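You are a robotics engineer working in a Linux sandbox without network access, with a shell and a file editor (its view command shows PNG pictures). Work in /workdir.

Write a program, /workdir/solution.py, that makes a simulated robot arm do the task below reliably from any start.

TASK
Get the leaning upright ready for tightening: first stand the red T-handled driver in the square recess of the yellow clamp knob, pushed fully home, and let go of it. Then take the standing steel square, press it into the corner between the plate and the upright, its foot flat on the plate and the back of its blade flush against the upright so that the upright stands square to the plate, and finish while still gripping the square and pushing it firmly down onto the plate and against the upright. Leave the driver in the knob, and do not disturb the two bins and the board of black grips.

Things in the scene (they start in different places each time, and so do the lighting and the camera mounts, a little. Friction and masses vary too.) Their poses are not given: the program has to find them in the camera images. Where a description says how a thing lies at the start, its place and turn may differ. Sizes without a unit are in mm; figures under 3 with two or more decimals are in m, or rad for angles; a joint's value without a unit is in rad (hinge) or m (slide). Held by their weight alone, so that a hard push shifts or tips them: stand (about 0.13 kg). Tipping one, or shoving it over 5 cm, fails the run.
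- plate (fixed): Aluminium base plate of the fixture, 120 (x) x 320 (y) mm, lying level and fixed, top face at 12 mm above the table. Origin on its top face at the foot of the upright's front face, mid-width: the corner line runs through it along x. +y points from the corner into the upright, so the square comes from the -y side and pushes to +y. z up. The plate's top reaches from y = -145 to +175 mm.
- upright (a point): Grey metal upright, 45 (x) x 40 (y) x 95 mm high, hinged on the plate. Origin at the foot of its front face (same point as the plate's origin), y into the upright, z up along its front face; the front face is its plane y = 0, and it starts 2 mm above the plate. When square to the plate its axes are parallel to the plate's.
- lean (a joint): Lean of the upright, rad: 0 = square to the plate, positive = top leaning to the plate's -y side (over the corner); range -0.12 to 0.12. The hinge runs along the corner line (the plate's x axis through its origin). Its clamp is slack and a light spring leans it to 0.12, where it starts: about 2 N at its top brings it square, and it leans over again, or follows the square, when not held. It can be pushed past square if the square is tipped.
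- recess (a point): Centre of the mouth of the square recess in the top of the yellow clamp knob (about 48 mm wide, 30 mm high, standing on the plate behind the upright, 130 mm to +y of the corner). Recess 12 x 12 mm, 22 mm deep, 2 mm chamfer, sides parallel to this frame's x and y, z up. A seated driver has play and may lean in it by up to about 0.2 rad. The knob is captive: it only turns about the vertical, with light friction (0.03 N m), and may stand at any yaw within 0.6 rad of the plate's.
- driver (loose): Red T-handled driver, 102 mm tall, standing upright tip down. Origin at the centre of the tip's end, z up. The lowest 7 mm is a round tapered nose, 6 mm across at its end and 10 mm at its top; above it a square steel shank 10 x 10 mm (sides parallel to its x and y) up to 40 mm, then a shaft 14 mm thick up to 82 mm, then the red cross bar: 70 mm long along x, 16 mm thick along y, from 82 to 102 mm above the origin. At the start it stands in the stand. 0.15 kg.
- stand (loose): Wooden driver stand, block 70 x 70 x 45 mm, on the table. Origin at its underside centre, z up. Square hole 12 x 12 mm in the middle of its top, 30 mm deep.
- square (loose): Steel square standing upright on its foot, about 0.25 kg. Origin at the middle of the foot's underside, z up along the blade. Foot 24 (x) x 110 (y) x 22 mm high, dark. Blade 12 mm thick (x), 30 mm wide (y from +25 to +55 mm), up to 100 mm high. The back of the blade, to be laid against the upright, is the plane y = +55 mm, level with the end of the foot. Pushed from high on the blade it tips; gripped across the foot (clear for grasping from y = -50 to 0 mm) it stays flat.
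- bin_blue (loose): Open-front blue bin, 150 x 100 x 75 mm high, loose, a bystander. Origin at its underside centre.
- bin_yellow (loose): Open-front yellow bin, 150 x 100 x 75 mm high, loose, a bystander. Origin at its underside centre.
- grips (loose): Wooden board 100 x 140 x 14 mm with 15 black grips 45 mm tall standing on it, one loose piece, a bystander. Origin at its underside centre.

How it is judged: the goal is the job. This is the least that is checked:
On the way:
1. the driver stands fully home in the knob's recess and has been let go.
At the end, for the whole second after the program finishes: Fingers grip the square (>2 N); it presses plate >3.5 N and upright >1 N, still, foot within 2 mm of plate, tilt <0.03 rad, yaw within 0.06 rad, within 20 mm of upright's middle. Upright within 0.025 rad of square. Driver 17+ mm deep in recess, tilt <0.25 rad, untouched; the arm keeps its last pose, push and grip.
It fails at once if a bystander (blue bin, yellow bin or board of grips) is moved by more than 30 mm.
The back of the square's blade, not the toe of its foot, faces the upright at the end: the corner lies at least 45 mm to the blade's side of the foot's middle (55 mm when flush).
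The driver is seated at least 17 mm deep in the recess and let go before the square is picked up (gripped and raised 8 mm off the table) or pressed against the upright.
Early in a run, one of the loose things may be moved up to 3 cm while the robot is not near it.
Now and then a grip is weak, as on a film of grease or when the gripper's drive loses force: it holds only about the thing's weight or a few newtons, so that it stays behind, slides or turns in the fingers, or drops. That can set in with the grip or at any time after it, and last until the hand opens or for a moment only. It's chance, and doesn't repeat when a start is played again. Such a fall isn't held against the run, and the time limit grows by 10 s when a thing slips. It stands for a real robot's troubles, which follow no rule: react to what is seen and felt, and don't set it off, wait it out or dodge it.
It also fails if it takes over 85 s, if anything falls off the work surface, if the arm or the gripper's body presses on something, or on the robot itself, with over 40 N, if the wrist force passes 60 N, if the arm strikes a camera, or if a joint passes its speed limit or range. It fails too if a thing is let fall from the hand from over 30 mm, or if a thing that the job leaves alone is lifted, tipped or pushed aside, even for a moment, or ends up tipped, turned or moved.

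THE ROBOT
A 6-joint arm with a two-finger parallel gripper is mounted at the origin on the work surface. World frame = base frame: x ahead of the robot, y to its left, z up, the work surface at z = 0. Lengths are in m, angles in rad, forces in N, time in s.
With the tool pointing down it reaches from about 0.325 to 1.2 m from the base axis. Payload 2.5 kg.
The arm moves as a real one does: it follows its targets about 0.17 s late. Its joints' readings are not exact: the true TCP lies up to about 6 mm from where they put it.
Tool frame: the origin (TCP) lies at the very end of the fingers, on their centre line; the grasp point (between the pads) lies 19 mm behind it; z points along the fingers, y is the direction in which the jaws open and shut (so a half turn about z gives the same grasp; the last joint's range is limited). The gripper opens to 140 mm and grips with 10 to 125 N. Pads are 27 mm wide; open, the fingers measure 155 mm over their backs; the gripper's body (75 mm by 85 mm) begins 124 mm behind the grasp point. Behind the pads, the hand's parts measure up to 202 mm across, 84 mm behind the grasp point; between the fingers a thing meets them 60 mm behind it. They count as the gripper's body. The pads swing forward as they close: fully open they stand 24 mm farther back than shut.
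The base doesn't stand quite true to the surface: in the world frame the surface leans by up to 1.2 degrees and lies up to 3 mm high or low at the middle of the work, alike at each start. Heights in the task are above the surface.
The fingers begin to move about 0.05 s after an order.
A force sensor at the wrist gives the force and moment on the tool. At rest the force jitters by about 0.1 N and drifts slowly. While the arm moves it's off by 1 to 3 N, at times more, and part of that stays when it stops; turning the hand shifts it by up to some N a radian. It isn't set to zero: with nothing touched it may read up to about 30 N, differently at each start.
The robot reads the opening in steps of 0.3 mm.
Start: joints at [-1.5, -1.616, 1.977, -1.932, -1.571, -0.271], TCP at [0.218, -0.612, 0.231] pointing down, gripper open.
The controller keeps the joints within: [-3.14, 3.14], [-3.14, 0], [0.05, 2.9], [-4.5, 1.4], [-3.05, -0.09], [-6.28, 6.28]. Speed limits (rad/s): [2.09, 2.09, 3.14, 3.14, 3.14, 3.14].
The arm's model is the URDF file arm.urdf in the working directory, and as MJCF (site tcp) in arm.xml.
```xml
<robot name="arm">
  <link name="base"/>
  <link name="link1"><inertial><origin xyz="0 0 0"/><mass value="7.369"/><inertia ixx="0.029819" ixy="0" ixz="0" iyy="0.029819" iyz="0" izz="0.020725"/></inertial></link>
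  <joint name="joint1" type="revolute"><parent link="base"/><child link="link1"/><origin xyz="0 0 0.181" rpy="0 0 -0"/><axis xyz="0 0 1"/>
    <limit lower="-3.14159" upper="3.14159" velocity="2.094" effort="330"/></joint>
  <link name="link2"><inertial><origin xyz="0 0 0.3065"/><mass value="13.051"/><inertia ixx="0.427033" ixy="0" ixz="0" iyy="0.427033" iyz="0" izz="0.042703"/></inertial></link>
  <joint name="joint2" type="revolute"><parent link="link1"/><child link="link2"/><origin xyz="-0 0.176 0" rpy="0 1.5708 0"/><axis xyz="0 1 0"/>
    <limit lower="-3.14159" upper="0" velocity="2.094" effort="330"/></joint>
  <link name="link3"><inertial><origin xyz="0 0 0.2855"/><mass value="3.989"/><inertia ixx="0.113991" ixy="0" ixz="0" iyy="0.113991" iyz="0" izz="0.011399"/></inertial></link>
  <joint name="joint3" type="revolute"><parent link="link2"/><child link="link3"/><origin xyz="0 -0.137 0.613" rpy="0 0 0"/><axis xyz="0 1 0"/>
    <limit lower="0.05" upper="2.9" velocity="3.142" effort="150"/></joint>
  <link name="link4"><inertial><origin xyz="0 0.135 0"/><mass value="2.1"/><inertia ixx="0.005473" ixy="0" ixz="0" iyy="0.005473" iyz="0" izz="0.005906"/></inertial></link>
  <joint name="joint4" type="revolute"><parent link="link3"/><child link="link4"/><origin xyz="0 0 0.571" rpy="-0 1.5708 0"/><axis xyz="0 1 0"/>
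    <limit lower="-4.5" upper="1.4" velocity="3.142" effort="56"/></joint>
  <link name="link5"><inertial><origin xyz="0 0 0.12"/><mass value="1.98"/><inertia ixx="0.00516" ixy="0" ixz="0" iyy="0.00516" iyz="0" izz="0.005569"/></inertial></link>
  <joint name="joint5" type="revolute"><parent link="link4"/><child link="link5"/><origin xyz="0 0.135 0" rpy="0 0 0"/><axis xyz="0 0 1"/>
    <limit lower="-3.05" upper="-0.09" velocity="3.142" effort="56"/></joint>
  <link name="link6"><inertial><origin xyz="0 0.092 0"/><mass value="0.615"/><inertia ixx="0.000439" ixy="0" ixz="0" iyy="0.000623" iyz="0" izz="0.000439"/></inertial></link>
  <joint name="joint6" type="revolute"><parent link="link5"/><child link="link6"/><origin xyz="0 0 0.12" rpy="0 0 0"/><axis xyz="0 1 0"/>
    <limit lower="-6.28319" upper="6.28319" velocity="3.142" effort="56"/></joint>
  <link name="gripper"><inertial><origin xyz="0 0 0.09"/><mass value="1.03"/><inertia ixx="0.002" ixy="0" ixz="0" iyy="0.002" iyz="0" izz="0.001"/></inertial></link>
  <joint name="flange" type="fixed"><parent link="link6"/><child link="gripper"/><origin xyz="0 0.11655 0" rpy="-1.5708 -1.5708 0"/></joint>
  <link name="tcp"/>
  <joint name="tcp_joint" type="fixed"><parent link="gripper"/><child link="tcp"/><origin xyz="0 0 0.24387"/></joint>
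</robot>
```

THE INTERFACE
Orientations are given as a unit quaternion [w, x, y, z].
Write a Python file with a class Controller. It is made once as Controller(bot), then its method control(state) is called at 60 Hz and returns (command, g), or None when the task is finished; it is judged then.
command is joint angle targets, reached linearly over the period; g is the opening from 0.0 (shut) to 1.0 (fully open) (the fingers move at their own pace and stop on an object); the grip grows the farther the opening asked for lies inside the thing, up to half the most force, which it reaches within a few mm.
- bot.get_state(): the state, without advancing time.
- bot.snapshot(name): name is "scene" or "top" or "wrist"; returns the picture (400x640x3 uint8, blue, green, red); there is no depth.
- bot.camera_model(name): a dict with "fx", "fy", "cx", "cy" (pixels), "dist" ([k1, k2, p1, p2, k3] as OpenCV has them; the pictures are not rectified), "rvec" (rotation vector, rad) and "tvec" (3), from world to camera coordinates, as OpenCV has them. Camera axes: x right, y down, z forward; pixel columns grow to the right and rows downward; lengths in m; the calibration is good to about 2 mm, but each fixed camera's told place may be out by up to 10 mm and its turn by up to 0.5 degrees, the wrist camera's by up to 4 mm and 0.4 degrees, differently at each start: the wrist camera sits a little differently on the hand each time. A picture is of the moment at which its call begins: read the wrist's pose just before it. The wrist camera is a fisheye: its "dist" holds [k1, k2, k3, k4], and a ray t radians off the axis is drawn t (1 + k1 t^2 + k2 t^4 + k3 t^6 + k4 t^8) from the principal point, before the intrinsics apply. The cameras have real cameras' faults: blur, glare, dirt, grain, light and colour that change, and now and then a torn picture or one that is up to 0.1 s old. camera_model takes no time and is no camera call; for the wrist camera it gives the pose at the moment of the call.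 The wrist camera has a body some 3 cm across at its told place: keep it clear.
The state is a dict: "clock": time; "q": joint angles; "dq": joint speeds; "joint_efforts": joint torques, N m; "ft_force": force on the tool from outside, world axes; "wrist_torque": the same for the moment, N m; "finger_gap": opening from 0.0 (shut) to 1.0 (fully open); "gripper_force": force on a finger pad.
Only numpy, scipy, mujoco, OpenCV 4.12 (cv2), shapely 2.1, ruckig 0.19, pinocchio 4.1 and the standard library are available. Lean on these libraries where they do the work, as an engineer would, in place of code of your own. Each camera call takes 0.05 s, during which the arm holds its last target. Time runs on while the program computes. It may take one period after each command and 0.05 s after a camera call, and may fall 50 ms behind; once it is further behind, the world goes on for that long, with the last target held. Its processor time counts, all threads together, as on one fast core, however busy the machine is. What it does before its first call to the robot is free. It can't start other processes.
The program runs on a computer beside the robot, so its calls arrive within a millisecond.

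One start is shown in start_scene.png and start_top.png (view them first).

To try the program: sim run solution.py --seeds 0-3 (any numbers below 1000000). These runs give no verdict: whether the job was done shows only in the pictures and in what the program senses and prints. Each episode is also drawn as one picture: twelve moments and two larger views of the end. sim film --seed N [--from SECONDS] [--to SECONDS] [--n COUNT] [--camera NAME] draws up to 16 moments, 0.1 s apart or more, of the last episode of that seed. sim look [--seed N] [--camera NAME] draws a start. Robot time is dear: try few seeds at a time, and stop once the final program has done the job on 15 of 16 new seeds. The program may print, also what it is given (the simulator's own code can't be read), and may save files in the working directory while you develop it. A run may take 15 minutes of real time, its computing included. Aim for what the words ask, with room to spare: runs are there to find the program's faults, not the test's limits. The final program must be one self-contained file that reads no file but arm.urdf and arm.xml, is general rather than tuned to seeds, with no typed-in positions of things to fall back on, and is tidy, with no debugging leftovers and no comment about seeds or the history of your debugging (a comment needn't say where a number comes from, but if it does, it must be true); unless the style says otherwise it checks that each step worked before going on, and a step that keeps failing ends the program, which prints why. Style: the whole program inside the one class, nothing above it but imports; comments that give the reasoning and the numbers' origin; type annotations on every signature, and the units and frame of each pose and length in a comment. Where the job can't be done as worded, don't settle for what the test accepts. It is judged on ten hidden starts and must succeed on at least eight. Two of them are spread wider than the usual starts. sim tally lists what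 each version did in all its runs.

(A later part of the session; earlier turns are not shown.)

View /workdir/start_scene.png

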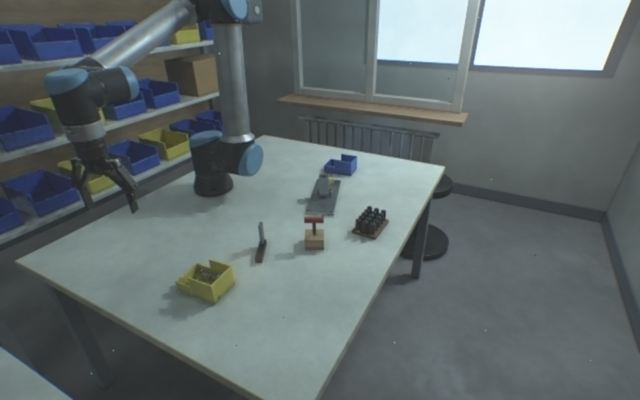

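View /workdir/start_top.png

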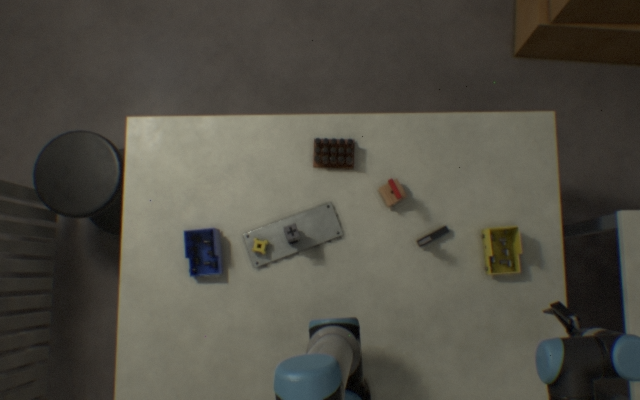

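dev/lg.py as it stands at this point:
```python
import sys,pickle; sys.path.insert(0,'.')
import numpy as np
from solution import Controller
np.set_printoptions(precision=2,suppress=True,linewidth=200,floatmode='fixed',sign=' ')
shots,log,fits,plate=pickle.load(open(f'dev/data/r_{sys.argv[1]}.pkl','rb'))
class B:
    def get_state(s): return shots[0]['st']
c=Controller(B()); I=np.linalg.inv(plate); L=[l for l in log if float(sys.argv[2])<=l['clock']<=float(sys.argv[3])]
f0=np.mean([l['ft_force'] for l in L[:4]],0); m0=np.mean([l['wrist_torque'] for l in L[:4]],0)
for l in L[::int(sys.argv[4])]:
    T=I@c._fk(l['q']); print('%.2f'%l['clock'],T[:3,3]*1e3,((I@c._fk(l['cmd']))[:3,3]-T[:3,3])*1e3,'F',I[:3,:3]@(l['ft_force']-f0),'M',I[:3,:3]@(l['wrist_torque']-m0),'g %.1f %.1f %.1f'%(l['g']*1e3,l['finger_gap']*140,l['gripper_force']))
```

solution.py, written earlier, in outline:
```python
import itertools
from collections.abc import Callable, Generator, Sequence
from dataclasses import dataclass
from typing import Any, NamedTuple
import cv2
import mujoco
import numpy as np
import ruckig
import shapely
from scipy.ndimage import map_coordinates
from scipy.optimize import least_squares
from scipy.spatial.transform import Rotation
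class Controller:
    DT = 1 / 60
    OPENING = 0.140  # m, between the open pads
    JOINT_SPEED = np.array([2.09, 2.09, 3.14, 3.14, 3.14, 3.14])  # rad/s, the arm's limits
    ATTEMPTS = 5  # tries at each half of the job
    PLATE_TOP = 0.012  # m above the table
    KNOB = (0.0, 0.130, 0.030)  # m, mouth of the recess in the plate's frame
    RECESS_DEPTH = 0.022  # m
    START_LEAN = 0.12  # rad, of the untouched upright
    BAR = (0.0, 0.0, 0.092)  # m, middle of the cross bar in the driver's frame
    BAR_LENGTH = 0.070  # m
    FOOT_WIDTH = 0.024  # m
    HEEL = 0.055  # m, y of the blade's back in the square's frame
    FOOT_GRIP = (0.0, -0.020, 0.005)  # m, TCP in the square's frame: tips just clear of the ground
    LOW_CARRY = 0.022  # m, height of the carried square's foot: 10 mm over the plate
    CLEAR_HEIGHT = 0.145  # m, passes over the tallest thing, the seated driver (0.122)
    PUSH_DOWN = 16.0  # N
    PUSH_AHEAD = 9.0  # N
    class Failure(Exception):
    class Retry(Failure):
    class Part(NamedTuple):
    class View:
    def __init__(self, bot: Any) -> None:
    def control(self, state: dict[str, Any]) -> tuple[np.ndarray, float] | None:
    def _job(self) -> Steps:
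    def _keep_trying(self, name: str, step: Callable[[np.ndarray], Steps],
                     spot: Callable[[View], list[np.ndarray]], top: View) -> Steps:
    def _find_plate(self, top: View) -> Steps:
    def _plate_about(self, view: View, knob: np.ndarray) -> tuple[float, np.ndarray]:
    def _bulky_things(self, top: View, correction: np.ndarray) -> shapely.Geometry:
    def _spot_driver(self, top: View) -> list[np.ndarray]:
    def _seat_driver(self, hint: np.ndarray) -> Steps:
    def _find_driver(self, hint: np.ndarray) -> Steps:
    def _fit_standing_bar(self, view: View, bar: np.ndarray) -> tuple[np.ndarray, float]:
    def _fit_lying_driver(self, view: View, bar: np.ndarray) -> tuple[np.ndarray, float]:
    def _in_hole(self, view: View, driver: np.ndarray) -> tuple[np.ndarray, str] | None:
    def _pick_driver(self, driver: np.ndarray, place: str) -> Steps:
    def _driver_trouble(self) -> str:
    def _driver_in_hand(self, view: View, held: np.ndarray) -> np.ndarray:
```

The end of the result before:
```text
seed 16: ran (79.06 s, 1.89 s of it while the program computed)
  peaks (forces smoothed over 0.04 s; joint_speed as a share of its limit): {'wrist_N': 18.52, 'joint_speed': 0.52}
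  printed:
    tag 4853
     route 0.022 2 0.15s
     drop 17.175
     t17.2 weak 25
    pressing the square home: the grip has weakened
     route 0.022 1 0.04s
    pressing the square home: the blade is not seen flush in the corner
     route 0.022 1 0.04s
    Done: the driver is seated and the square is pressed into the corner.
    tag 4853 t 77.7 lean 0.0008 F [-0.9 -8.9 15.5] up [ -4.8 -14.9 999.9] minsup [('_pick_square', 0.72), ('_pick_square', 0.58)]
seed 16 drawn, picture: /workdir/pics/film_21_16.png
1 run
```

```bash
cd /workdir && python3 dev/fits.py 4853 | tail -28; python3 dev/lg.py 4853 16.8 20 8;  python3 dev/lg.py 4853 30 50 20
```

```text
(1, '_calibrate', 4) 0.1 sup 1.00 n 120 d [-3.  -1.  -4.7] [-0.  -0.   1.5] h 252.0
(2, '_calibrate', 4) 3.3 sup 0.76 n 123 d [-0.6 -0.1 -0.9] [-0.2  0.   6.4] h 203.0
(2, '_find_plate', 6) 3.3 sup 1.00 n 86 d [ 0.3  1.2 -2.3] [15.3 -3.4 -3.9] h 12.0
(2, '_find_plate', 5) 3.3 sup 0.82 n 66 d [-0.3  0.   0. ] [  -0.     0.  1584.2] h 42.0
(3, '_fit_standing_bar', 1) 5.6 sup 1.00 n 86 d [-0.2  0.9 -2.1] [ 13.4   5.5 -11.5] h 14.9
(3, '_in_hole', 1) 5.6 sup 0.85 n 95 d [-2.4 -2.8  1. ] [ 0.   0.  11.4] h 1.0
(4, '_recognise_square', 4) 7.1 sup 0.93 n 158 d [ 0.7 -1.1  1.2] [   0.    -0.  -122.2] h 1.2
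(5, '_pick_square', 4) 9.3 sup 0.90 n 228 d [-0.1  0.8  0.6] [-0.  -0.   1.8] h 1.7
(6, '_pick_square', 4) 12.2 sup 0.92 n 207 d [-0.  -0.2 -0.4] [0.  0.1 2.7] h 1.3
(7, '_check_square', 4) 13.5 sup 0.92 n 205 d [-0.  -0.4 -0.7] [-5.2  0.9  0.1] h 21.1
(8, '_check_square', 4) 16.4 sup 0.90 n 204 d [ 0.  -0.4 -0.6] [-5.   0.3 -0.6] h 21.2
(9, '_recognise_square', 4) 23.9 sup 0.83 n 146 d [-2.1 -0.   2.2] [  0.    0.  -86.8] h 2.2
(10, '_pick_square', 4) 26.3 sup 0.72 n 231 d [-0.1  2.6  2.8] [-0.  -0.  -3.2] h 5.0
(11, '_pick_square', 4) 29.1 sup 0.58 n 229 d [ 0.2  0.2 -0.1] [ 0.   1.2 -8.2] h 5.0
(14, '_press_square', 2) 32.6 sup 0.96 n 106 d [-1.5  0.2 -0. ] [-0. -0. -0.] h 12.0
(15, '_press_square', 2) 39.1 sup 0.98 n 128 d [0. 0. 0.] [28.3  0.  -0. ] h 12.0
(16, '_press_square', 2) 48.3 sup 0.95 n 130 d [0. 0. 0.] [84.5  0.   0. ] h 12.0
(17, '_recognise_square', 4) 53.3 sup 0.96 n 154 d [  0.6 -16.7   1.3] [    0.      0.  -3113.8] h 13.3
(18, '_pick_square', 4) 55.6 sup 0.95 n 230 d [-0.1  0.5 -0.1] [ 0. -0. -0.] h 13.2
(19, '_pick_square', 4) 58.5 sup 0.92 n 207 d [0.2 0.2 0.1] [-0.  -1.   4.6] h 13.3
(22, '_press_square', 2) 61.1 sup 0.96 n 107 d [-1.5  0.1  0. ] [-0. -0. -0.] h 12.0
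(23, '_press_square', 2) 68.1 sup 0.98 n 130 d [-0.  0.  0.] [12.7  0.   0. ] h 12.0
(24, '_press_square', 2) 77.4 sup 0.97 n 134 d [-0.  0.  0.] [ 0.8 -0.  -0. ] h 12.0
up [ -4.8 -14.9 999.9]
16.81 [  24.67 -233.14   15.56] [-0.33  3.23  0.25] F [-0.07  0.23 -0.01] M [ 0.01 -0.00 -0.01] g 15.3 20.9 61.0
16.94 [  24.17 -230.04   15.62] [-1.40  8.83  0.18] F [-0.12 -0.27 -0.36] M [-0.03  0.01  0.01] g 15.3 20.9 61.0
17.07 [  22.77 -222.26   15.60] [-2.46 14.77  0.21] F [ 0.21 -0.02 -0.12] M [-0.03  0.00  0.01] g 15.3 20.9 61.0
17.21 [  20.54 -209.75   15.60] [-3.06 17.97  0.21] F [-0.04  0.52  0.03] M [ 0.01  0.02  0.00] g 15.3 20.9 61.0
17.34 [  18.09 -195.52   15.69] [-1.31  7.68  0.11] F [-0.01  1.65  2.68] M [ 0.31  0.06  0.00] g 15.3 24.0 0.0
17.48 [  17.05 -189.41   15.80] [-0.27  1.57  0.00] F [-0.20  0.48  2.56] M [-0.03  0.02  0.02] g 15.3 24.0 0.3
17.61 [  16.77 -188.18   15.76] [ 0.01  0.34  0.04] F [-0.07 -0.24  2.47] M [-0.12  0.02  0.02] g 15.3 24.0 0.4
17.74 [  16.79 -187.93   15.80] [-0.02  0.09  0.00] F [-0.02 -0.38  2.29] M [-0.13  0.03  0.02] g 15.3 24.0 0.4
17.88 [  16.80 -187.91   15.82] [-0.02  0.07 -0.02] F [-0.16 -0.46  2.52] M [-0.15  0.04  0.02] g 15.3 24.0 0.4
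18.01 [  16.82 -187.87   15.77] [-0.04  0.03 -1.04] F [-0.30 -0.10  3.01] M [-0.03  0.11  0.01] g 15.3 24.0 0.4
18.14 [  16.84 -187.85   14.98] [-0.06  0.01 -1.18] F [-0.29  0.38  3.46] M [ 0.12  0.09  0.02] g 15.3 24.0 0.5
18.27 [  16.84 -187.86   14.06] [-0.07  0.02 -1.20] F [-0.07  0.36  3.42] M [ 0.12  0.09  0.02] g 15.3 24.0 0.6
18.41 [  16.85 -187.80   13.13] [-0.07 -0.04 -1.20] F [-0.04  0.45  3.93] M [ 0.13  0.10  0.03] g 15.3 24.0 0.6
18.54 [  16.90 -187.88   12.24] [-0.12  0.04 -1.24] F [-0.30  0.59  4.04] M [ 0.13  0.10  0.03] g 15.3 24.0 0.7
18.68 [  16.87 -187.88   11.26] [-0.09  0.04 -1.19] F [-0.29  0.48  4.07] M [ 0.14  0.11  0.03] g 15.3 24.0 0.8
18.81 [  16.91 -187.84   10.37] [-0.13  0.01 -1.24] F [-0.55  0.40  4.26] M [ 0.14  0.12  0.03] g 15.3 24.0 0.9
18.94 [  16.91 -187.86    9.45] [-0.13  0.03 -1.24] F [-0.45  0.53  4.27] M [ 0.14  0.11  0.04] g 15.3 24.0 0.9
19.07 [  16.85 -187.85    8.47] [-0.08  0.01 -1.20] F [-0.61  0.55  4.21] M [ 0.14  0.12  0.02] g 15.3 24.0 1.0
19.21 [  16.92 -187.87    7.57] [-0.14  0.04 -1.23] F [-0.43  0.38  4.48] M [ 0.14  0.12  0.04] g 15.3 24.0 1.0
19.34 [  16.95 -187.87    6.68] [-0.17  0.03 -1.28] F [-0.43  0.60  4.56] M [ 0.15  0.11  0.03] g 15.3 24.0 1.1
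19.48 [  16.93 -187.85    5.73] [-0.15  0.02 -1.27] F [-0.44  0.67  5.01] M [ 0.14  0.12  0.04] g 15.3 24.0 1.1
19.61 [  16.99 -187.88    4.83] [-0.22  0.04 -1.30] F [-0.21  0.66  4.94] M [ 0.13  0.11  0.05] g 15.3 24.0 1.2
19.74 [  16.96 -187.87    3.86] [-0.18  0.04 -1.26] F [-0.36  0.46  4.96] M [ 0.14  0.11  0.04] g 15.3 24.0 1.2
19.88 [  16.99 -187.88    2.95] [-0.22  0.05 -1.29] F [-0.43  0.56  5.00] M [ 0.14  0.11  0.05] g 15.3 24.0 1.3
30.01 [  17.16 -191.90   14.26] [ 0.10  0.03  1.07] F [-0.10  0.01  0.20] M [-0.00 -0.00 -0.00] g 15.3 21.1 61.0
30.49 [  17.04 -191.84   15.16] [ 0.20  0.09  0.18] F [-0.31 -0.20 -0.15] M [ 0.00  0.01 -0.00] g 15.3 21.1 61.0
30.82 [  16.05 -185.97   15.15] [-1.79 11.12  0.18] F [-0.26 -1.07  0.24] M [-0.10 -0.02 -0.01] g 15.3 21.1 61.0
31.16 [  10.61 -154.91   15.12] [-3.16 18.69  0.21] F [ 0.71 -0.29  0.02] M [-0.02 -0.00 -0.01] g 15.3 21.1 61.0
31.49 [   3.84 -116.55   15.16] [-2.40 14.37  0.17] F [-0.22  0.15 -0.86] M [ 0.06  0.03  0.00] g 15.3 21.1 61.0
31.82 [  0.23 -96.61  15.14] [-0.00  1.34  0.15] F [-0.26  0.38 -0.26] M [ 0.06  0.03  0.01] g 15.3 21.1 61.0
32.16 [  0.01 -95.32  12.65] [ 0.22  0.05 -1.32] F [-0.10  0.08 -0.05] M [-0.01  0.02  0.01] g 15.3 21.1 61.0
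32.79 [  0.17 -95.30  11.31] [ 0.05  0.03 -0.03] F [-0.92 -0.01  3.51] M [-0.05  0.33 -0.01] g 15.3 21.1 61.3
33.12 [  0.47 -95.34  11.23] [-0.24  0.06 -0.07] F [-0.75 -0.26  5.69] M [-0.19  0.28  0.00] g 15.3 21.1 61.6
33.46 [  0.09 -95.29  11.62] [ 0.14  0.02  0.54] F [-0.12 -0.13 -0.33] M [-0.01  0.04  0.01] g 15.3 21.1 61.0
33.79 [ -0.06 -93.66  11.91] [ 0.28  1.55  0.25] F [-0.26 -0.38 -0.19] M [-0.03  0.03  0.01] g 15.3 21.1 61.0
34.12 [ -0.00 -90.39  11.97] [ 0.23  1.62  0.19] F [-0.34 -0.13 -0.14] M [-0.01  0.04  0.01] g 15.3 21.1 61.0
34.46 [ -0.00 -87.07  11.98] [ 0.23  1.63  0.18] F [ 0.08 -0.09 -0.16] M [-0.02  0.02  0.02] g 15.3 21.1 61.0
34.79 [ -0.00 -83.72  11.98] [ 0.23  1.61  0.18] F [-0.29  0.05 -0.18] M [-0.02  0.03  0.01] g 15.3 21.1 61.0
35.12 [ -0.03 -80.37  11.95] [ 0.25  1.59  0.21] F [-0.27  0.01 -0.11] M [-0.01  0.03  0.01] g 15.3 21.1 61.0
35.46 [ -0.03 -77.04  11.95] [ 0.25  1.60  0.21] F [-0.43 -3.11  0.11] M [-1.10  0.11  0.01] g 15.3 21.1 61.0
35.79 [  0.04 -75.56  11.95] [ 0.20 -0.04  0.13] F [-0.33 -4.32  0.31] M [-1.46  0.08 -0.01] g 15.3 21.1 61.1
36.12 [  0.04 -75.72  11.76] [ 0.22  0.43  0.13] F [-0.48 -4.33  0.47] M [-1.44  0.07 -0.02] g 15.3 21.1 61.1
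36.46 [  0.14 -75.52  11.47] [ 0.15  0.53 -0.29] F [-0.63 -4.70  1.44] M [-1.60  0.17 -0.01] g 15.3 21.1 61.1
36.79 [  0.61 -75.29  11.00] [-0.37  0.58 -0.70] F [-2.57 -5.13 10.80] M [-2.02  0.97 -0.02] g 15.3 21.1 62.1
37.12 [  0.85 -75.19  10.74] [-0.77  0.69 -0.82] F [-3.66 -6.19 15.92] M [-2.53  1.36 -0.06] g 15.3 21.1 62.6
37.46 [  0.90 -75.04  10.68] [-1.00  0.69 -0.92] F [-3.27 -7.48 17.34] M [-2.96  1.20 -0.05] g 15.3 21.1 62.8
37.79 [  0.85 -75.03  10.61] [-1.10  0.76 -0.97] F [-2.73 -8.29 17.75] M [-3.23  1.05 -0.07] g 15.3 21.1 62.8
38.12 [  0.86 -74.99  10.60] [-1.21  0.77 -1.04] F [-2.28 -8.57 18.08] M [-3.37  0.86 -0.07] g 15.3 21.1 62.9
38.46 [  0.83 -74.98  10.59] [-1.27  0.78 -1.09] F [-2.00 -8.75 18.43] M [-3.44  0.77 -0.07] g 15.3 21.1 62.9
38.79 [  0.82 -75.02  10.58] [-1.34  0.83 -1.12] F [-1.73 -8.87 18.69] M [-3.48  0.68 -0.08] g 15.3 21.1 62.9
39.27 [  0.82 -74.99  10.59] [-1.34  0.80 -1.13] F [-1.55 -8.87 18.56] M [-3.48  0.62 -0.07] g 15.3 21.1 62.9
39.61 [  0.76 -75.08  10.68] [-1.27  0.53 -0.64] F [ 1.38 -7.72 12.48] M [-3.12 -0.44 -0.03] g 15.3 21.1 62.3
39.94 [  0.52 -75.25  10.94] [-0.85  0.31 -0.46] F [ 2.14 -4.27  7.57] M [-1.73 -0.76 -0.01] g 15.3 21.1 61.8
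40.27 [  0.36 -75.38  11.06] [-0.53  0.19 -0.34] F [ 0.86 -3.34  6.21] M [-1.43 -0.35 -0.05] g 15.3 21.1 61.7
40.61 [  0.27 -75.77  11.11] [-0.40 -1.05 -0.11] F [ 0.60 -2.60  5.43] M [-1.16 -0.14 -0.04] g 15.3 21.1 61.6
40.94 [ -0.25 -82.03  11.61] [ 0.12 -5.22  0.77] F [ 0.19  0.12 -0.60] M [ 0.00  0.02  0.02] g 15.3 21.1 61.0
41.27 [ -0.37 -89.71  12.51] [ 0.24 -0.67  0.28] F [-0.34  0.02 -0.10] M [-0.03  0.04  0.02] g 15.3 21.1 61.0
41.61 [ -0.37 -90.39  12.60] [ 0.18  0.02  0.00] F [-0.33 -0.02 -0.14] M [-0.01  0.03  0.02] g 15.3 21.1 61.0
41.94 [ -0.83 -90.26  11.08] [-0.28  0.14 -1.19] F [ 0.03  0.22  0.93] M [ 0.02 -0.01  0.01] g 15.3 21.1 61.0
42.27 [ -0.73 -90.04   9.97] [-0.58 -0.03 -0.68] F [-2.43  1.13 13.61] M [ 0.00  0.88 -0.05] g 15.3 21.1 62.4
42.61 [ -0.68 -90.05   9.91] [-0.63 -0.02 -0.62] F [-2.32  1.19 13.70] M [ 0.09  0.95 -0.06] g 15.3 21.1 62.4
42.94 [ -0.66 -90.05   9.92] [-0.65 -0.01 -0.63] F [-2.49  1.36 13.75] M [ 0.12  0.96 -0.07] g 15.3 21.1 62.4
43.27 [ -0.85 -90.08  10.26] [-0.46  0.01  0.21] F [ 0.81  0.16  4.85] M [-0.07 -0.33  0.05] g 15.3 21.1 61.5
43.61 [ -1.50 -89.77  10.72] [ 0.19  1.20  0.20] F [-0.06 -0.07 -0.10] M [ 0.06  0.03  0.02] g 15.3 21.1 61.0
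43.94 [ -1.50 -86.85  10.75] [ 0.19  1.61  0.17] F [-0.06 -0.15 -0.26] M [ 0.07  0.02  0.02] g 15.3 21.1 61.0
44.27 [ -1.54 -83.52  10.70] [ 0.23  1.62  0.22] F [-0.09 -0.43 -0.14] M [ 0.07  0.03  0.01] g 15.3 21.1 61.0
44.61 [ -1.49 -80.17  10.78] [ 0.18  1.60  0.14] F [-0.31 -0.11  0.05] M [ 0.07  0.03  0.01] g 15.3 21.1 61.0
44.94 [ -1.55 -76.92  10.71] [ 0.24  1.69  0.21] F [-0.47 -3.60  0.05] M [-1.12  0.13  0.00] g 15.3 21.1 61.0
45.27 [ -1.48 -76.81  10.67] [ 0.20  0.37  0.07] F [-0.43 -4.05  0.04] M [-1.28  0.11 -0.01] g 15.3 21.1 61.1
45.61 [ -1.45 -76.60  10.49] [ 0.18  0.49  0.03] F [-0.60 -4.45  1.29] M [-1.46  0.22  0.01] g 15.3 21.1 61.1
45.94 [ -1.09 -76.39  10.15] [-0.19  0.57 -0.60] F [-2.06 -4.76  7.91] M [-1.85  0.81 -0.04] g 15.3 21.1 61.8
46.27 [ -0.76 -76.16   9.85] [-0.66  0.59 -0.81] F [-3.59 -5.75 14.84] M [-2.41  1.31 -0.10] g 15.3 21.1 62.5
46.61 [ -0.71 -76.09   9.70] [-0.89  0.70 -0.87] F [-3.31 -7.01 17.02] M [-2.93  1.29 -0.11] g 15.3 21.1 62.7
46.94 [ -0.70 -76.04   9.67] [-1.06  0.76 -0.96] F [-2.92 -7.89 17.75] M [-3.28  1.09 -0.10] g 15.3 21.1 62.8
47.27 [ -0.73 -75.97   9.61] [-1.14  0.76 -1.01] F [-2.29 -8.11 18.03] M [-3.42  0.85 -0.06] g 15.3 21.1 62.8
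47.61 [ -0.68 -75.96   9.65] [-1.27  0.80 -1.11] F [-1.85 -8.22 18.22] M [-3.50  0.70 -0.07] g 15.3 21.1 62.8
47.94 [ -0.75 -75.94   9.59] [-1.28  0.81 -1.10] F [-1.59 -8.44 18.46] M [-3.57  0.61 -0.06] g 15.3 21.1 62.9
48.27 [ -0.73 -75.93   9.61] [-1.30  0.80 -1.12] F [-1.61 -8.66 18.81] M [-3.60  0.59 -0.05] g 15.3 21.1 62.9
48.76 [ -0.73 -76.00   9.68] [-1.30  0.56 -0.67] F [ 1.20 -7.81 13.41] M [-3.28 -0.35 -0.04] g 15.3 21.1 62.4
49.09 [ -0.99 -76.12  10.00] [-0.87  0.28 -0.51] F [ 1.86 -4.25  8.19] M [-1.80 -0.67  0.00] g 15.3 21.1 61.8
49.42 [ -1.14 -76.30  10.12] [-0.56  0.22 -0.37] F [ 1.01 -3.28  6.30] M [-1.35 -0.42 -0.03] g 15.3 21.1 61.6
49.76 [ -1.25 -76.50  10.15] [-0.39 -0.66 -0.17] F [ 0.30 -2.46  5.61] M [-1.13 -0.16 -0.02] g 15.3 21.1 61.6
```

```bash
cd /workdir && python3 dev/fits.py 4853 9,10,11,14,15,16 >/dev/null; cat dev/fits.py | head -40
```

View /workdir/m.png

```text
import sys,pickle; sys.path.insert(0,'.')
import numpy as np,cv2,shapely
from solution import Controller
np.set_printoptions(precision=1,suppress=True,linewidth=200)
shots,log,fits,plate=pickle.load(open(f'dev/data/r_{sys.argv[1]}.pkl','rb'))
class B:
    def get_state(s): return shots[0]['st']
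c=Controller(B()); c.plate=plate; best={}
for f in fits:
    k=(f['idx'],f['who'],len(f['parts']))
    if k not in best or f['sup']>best[k]['sup']: best[k]=f
ims={}
for k,f in best.items():
    s=shots[f['idx']]; v=c._view(s['name'],s['im'],s['cam'],s['st']); c.mount_fix=f['mount']
    if k[0] not in ims:
        ims[k[0]]=cv2.resize(cv2.convertScaleAbs(s['im'],alpha=140/np.median(s['im'])),None,fx=1.5,fy=1.5,interpolation=cv2.INTER_CUBIC); cv2.putText(ims[k[0]],f"{k[0]} t={s['label']}",(230,25),0,.8,(0,255,255),2)
    hid=(c._placed(v.tool,c._hand_parts(v.gap)) if f['hand'] else [])+[c.Part(*x) for x in f['hiding']]; tc=np.linalg.inv(c._camera(v))
    cov=shapely.union_all([c._silhouette(v,p.corners)[2] for p in c._placed(tc,hid)])
    _,px,_,_=c._outline(v,[c.Part(*x) for x in f['parts']],tc@f['pose'],cov)
    for p in px: cv2.circle(ims[k[0]],tuple(np.round(p*1.5+.25).astype(int)),1,(0,255,0) if f['sup']>.5 else (255,0,255),-1)
    D=np.linalg.inv(f['guess'])@f['pose']; print(k,s['label'],'sup %.2f'%f['sup'],'n',len(px),'d',D[:3,3]*1e3,c._turn_of(D)*1e3,'h %.1f'%(c._height(f['pose'][:3,3])*1e3))
o=[im[:560,220:780] for i,im in ims.items() if len(sys.argv)<3 or str(i) in sys.argv[2].split(',')]
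while len(o)%4:o.append(o[0]*0)
cv2.imwrite('m.png',np.vstack([np.hstack(o[i:i+4]) for i in range(0,len(o),4)])); print('up',plate[:3,2]*1e3)
```

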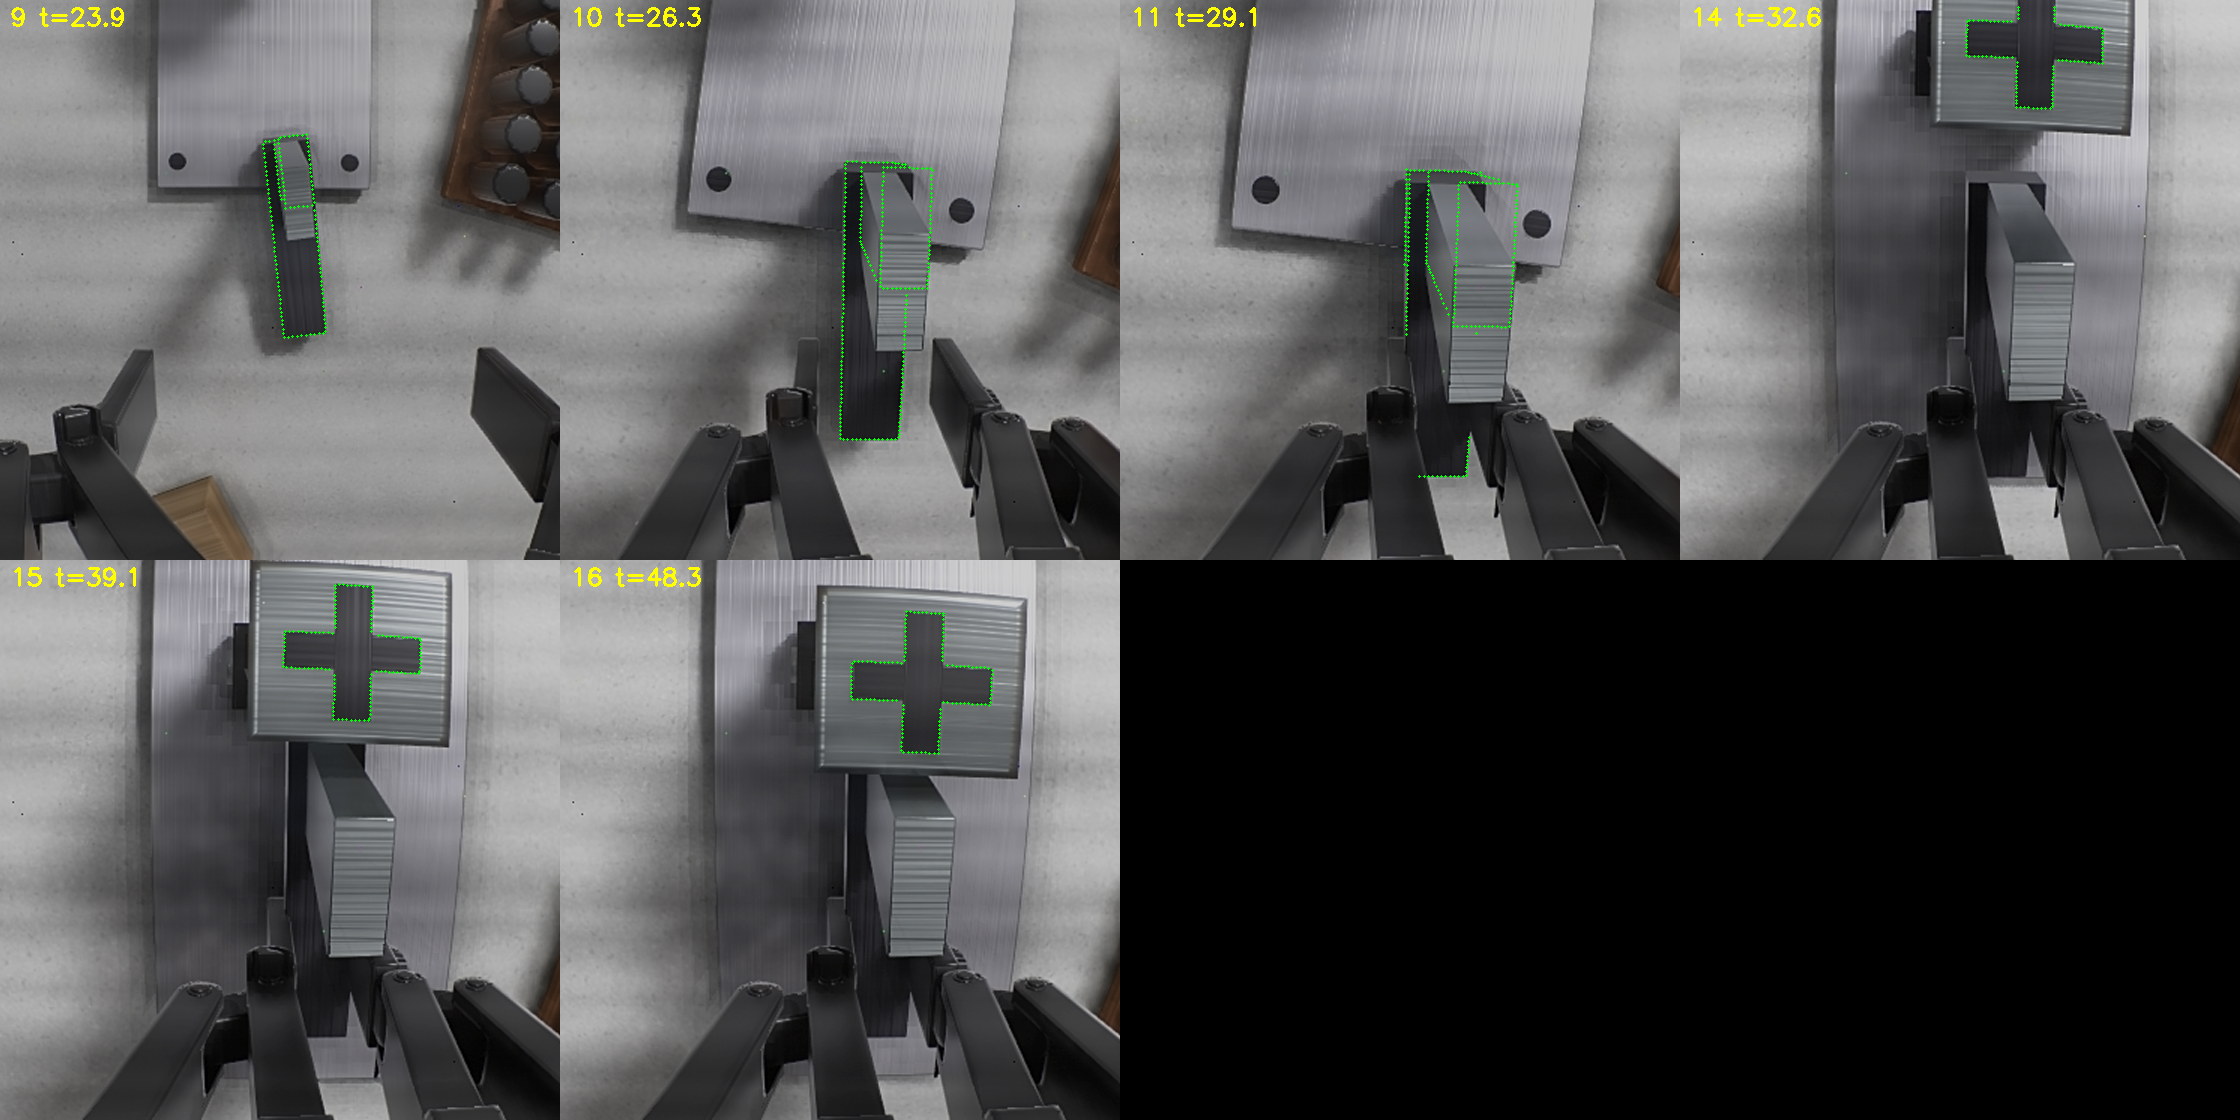

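```bash
cd /workdir && cat > dev/a11.py <<'E'
import sys,pickle,time; sys.path.insert(0,'.')
import numpy as np
from solution import Controller
np.set_printoptions(precision=1,suppress=True,linewidth=200)
shots,log,fits,plate=pickle.load(open(f'dev/data/r_{sys.argv[1]}.pkl','rb'))
class B:
    def get_state(s): return shots[0]['st']
c=Controller(B()); c.plate=plate
for f in fits:
    if str(f['idx']) not in sys.argv[2].split(','): continue
    s=shots[f['idx']]; v=c._view(s['name'],s['im'],s['cam'],s['st']); c.mount_fix=f['mount']
    P=np.linalg.inv(plate)@f['pose']
    print(f['idx'],f['who'],round(f['sup'],2),P[:3,3]*1e3,c._turn_of(P)*1e3)
    if f['who']=='_pick_square':
        for p in np.arange(-.24,.25,.04):
            g=f['guess']@c._about((0,0,.022),c._pose(turn=(p,0,0)))
            q,sup=c._fit(v,c.square_parts,[g],(0.002,0.002,0.003,0.03,0,0.02),(0,0,.022))
            P=np.linalg.inv(plate)@q
            print('   %.2f'%p,round(sup,2),P[:3,3]*1e3,c._turn_of(P)*1e3)
E
python3 dev/a11.py 4853 9,10,11,5
```

```text
5 _pick_square 0.9 [  22.6 -504.6  -10.3] [ -0.    0.  433.1]
   -0.24 0.61 [  23.7 -506.3  -13.9] [-157.8  -35.6  421.7]
   -0.20 0.62 [  23.2 -505.5  -12.3] [-150.8  -34.   421.2]
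   -0.16 0.74 [  22.8 -504.8  -11. ] [-91.5 -20.6 423.8]
   -0.12 0.76 [  22.8 -504.8  -10.9] [-90.9 -20.4 423.6]
   -0.08 0.84 [  23.3 -505.5  -12.4] [-35.7  -7.9 428.6]
   -0.04 0.9 [  22.6 -504.6  -10.3] [ -0.2  -0.  433. ]
   0.00 0.9 [  22.6 -504.5  -10.2] [  0.1   0.  433. ]
   0.04 0.9 [  22.6 -504.5  -10.2] [  0.5   0.1 433.1]
   0.08 0.91 [  22.5 -504.5  -10.1] [  1.    0.1 433.1]
   0.12 0.91 [  22.5 -504.5  -10.2] [  1.3   0.2 433.1]
   0.16 0.66 [  22.3 -504.2   -6.9] [136.5  29.1 440.7]
   0.20 0.62 [  22.1 -504.    -4.9] [179.3  38.1 441.5]
   0.24 0.62 [  22.1 -503.9   -4.7] [180.   38.  441.4]
9 _recognise_square 0.83 [  15.4 -174.4   -9.8] [ -0.    0.  117.2]
9 _recognise_square 0.81 [  14.8 -172.    -0.6] [ -0.    0.  115.8]
9 _recognise_square 0.82 [  14.5 -172.4   -3. ] [139.5  19.4 130.5]
9 _recognise_square 0.29 [ -17.  -190.7    1.3] [-227.5 1652.3  200.5]
10 _pick_square 0.72 [  15.  -171.8   -7. ] [ -0.    0.  113.9]
   -0.24 0.61 [  15.8 -175.2  -13.4] [-154.3  -10.4  106. ]
   -0.20 0.59 [  15.7 -175.1  -13.1] [-153.3  -10.1  105.8]
   -0.16 0.6 [  15.6 -174.4  -11.8] [-125.6   -8.3  105.6]
   -0.12 0.68 [  15.4 -173.4  -10. ] [-54.3  -3.6 109.6]
   -0.08 0.69 [  15.4 -173.3   -9.8] [-53.4  -3.4 109.7]
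   -0.04 0.73 [  15.3 -172.9   -9. ] [-23.5  -1.5 111.9]
   0.00 0.76 [  14.9 -171.6   -6.2] [ 16.4   1.  115.6]
   0.04 0.72 [  15.  -172.    -6.8] [ 40.4   2.4 117.6]
   0.08 0.79 [  15.  -172.8   -7.2] [103.    5.7 125. ]
   0.12 0.79 [  15.  -172.8   -7.2] [103.5   5.6 125. ]
   0.16 0.88 [  14.8 -171.4   -6.7] [155.3   8.1 129.2]
   0.20 0.88 [  14.9 -171.3   -7.8] [158.6   8.1 129. ]
   0.24 0.65 [  14.6 -170.7    0.2] [205.9  11.3 123.1]
11 _pick_square 0.58 [  15.1 -171.7   -7. ] [ -0.1   1.2 105.8]
   -0.24 0.41 [  15.2 -172.5   -9.1] [-202.1  -14.7   87.2]
   -0.20 0.52 [  15.8 -174.7  -13.2] [-139.9   -9.4   99.9]
   -0.16 0.51 [  15.8 -174.6  -13. ] [-138.7   -9.    99.9]
   -0.12 0.51 [  15.7 -174.3  -12.5] [-122.8   -7.7  101.5]
   -0.08 0.58 [  15.6 -173.1  -10.2] [-41.8  -2.7 105.6]
   -0.04 0.56 [  15.6 -173.1  -10.1] [-41.6  -2.5 105.1]
   0.00 0.63 [  14.9 -171.1   -5.2] [ 18.5   1.1 106.8]
   0.04 0.63 [  14.9 -171.1   -5.3] [ 18.8   1.2 106.6]
   0.08 0.62 [  15.1 -172.    -5.9] [ 61.4   3.5 113.2]
   0.12 0.79 [  15.1 -172.3   -5.8] [120.3   6.4 121.6]
   0.16 0.89 [  15.2 -171.3   -7.1] [157.5   8.  125.6]
   0.20 0.88 [  15.2 -171.3   -7.1] [157.7   7.8 125.6]
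   0.24 0.83 [  15.3 -170.7   -8.2] [183.4   8.8 127.6]
```

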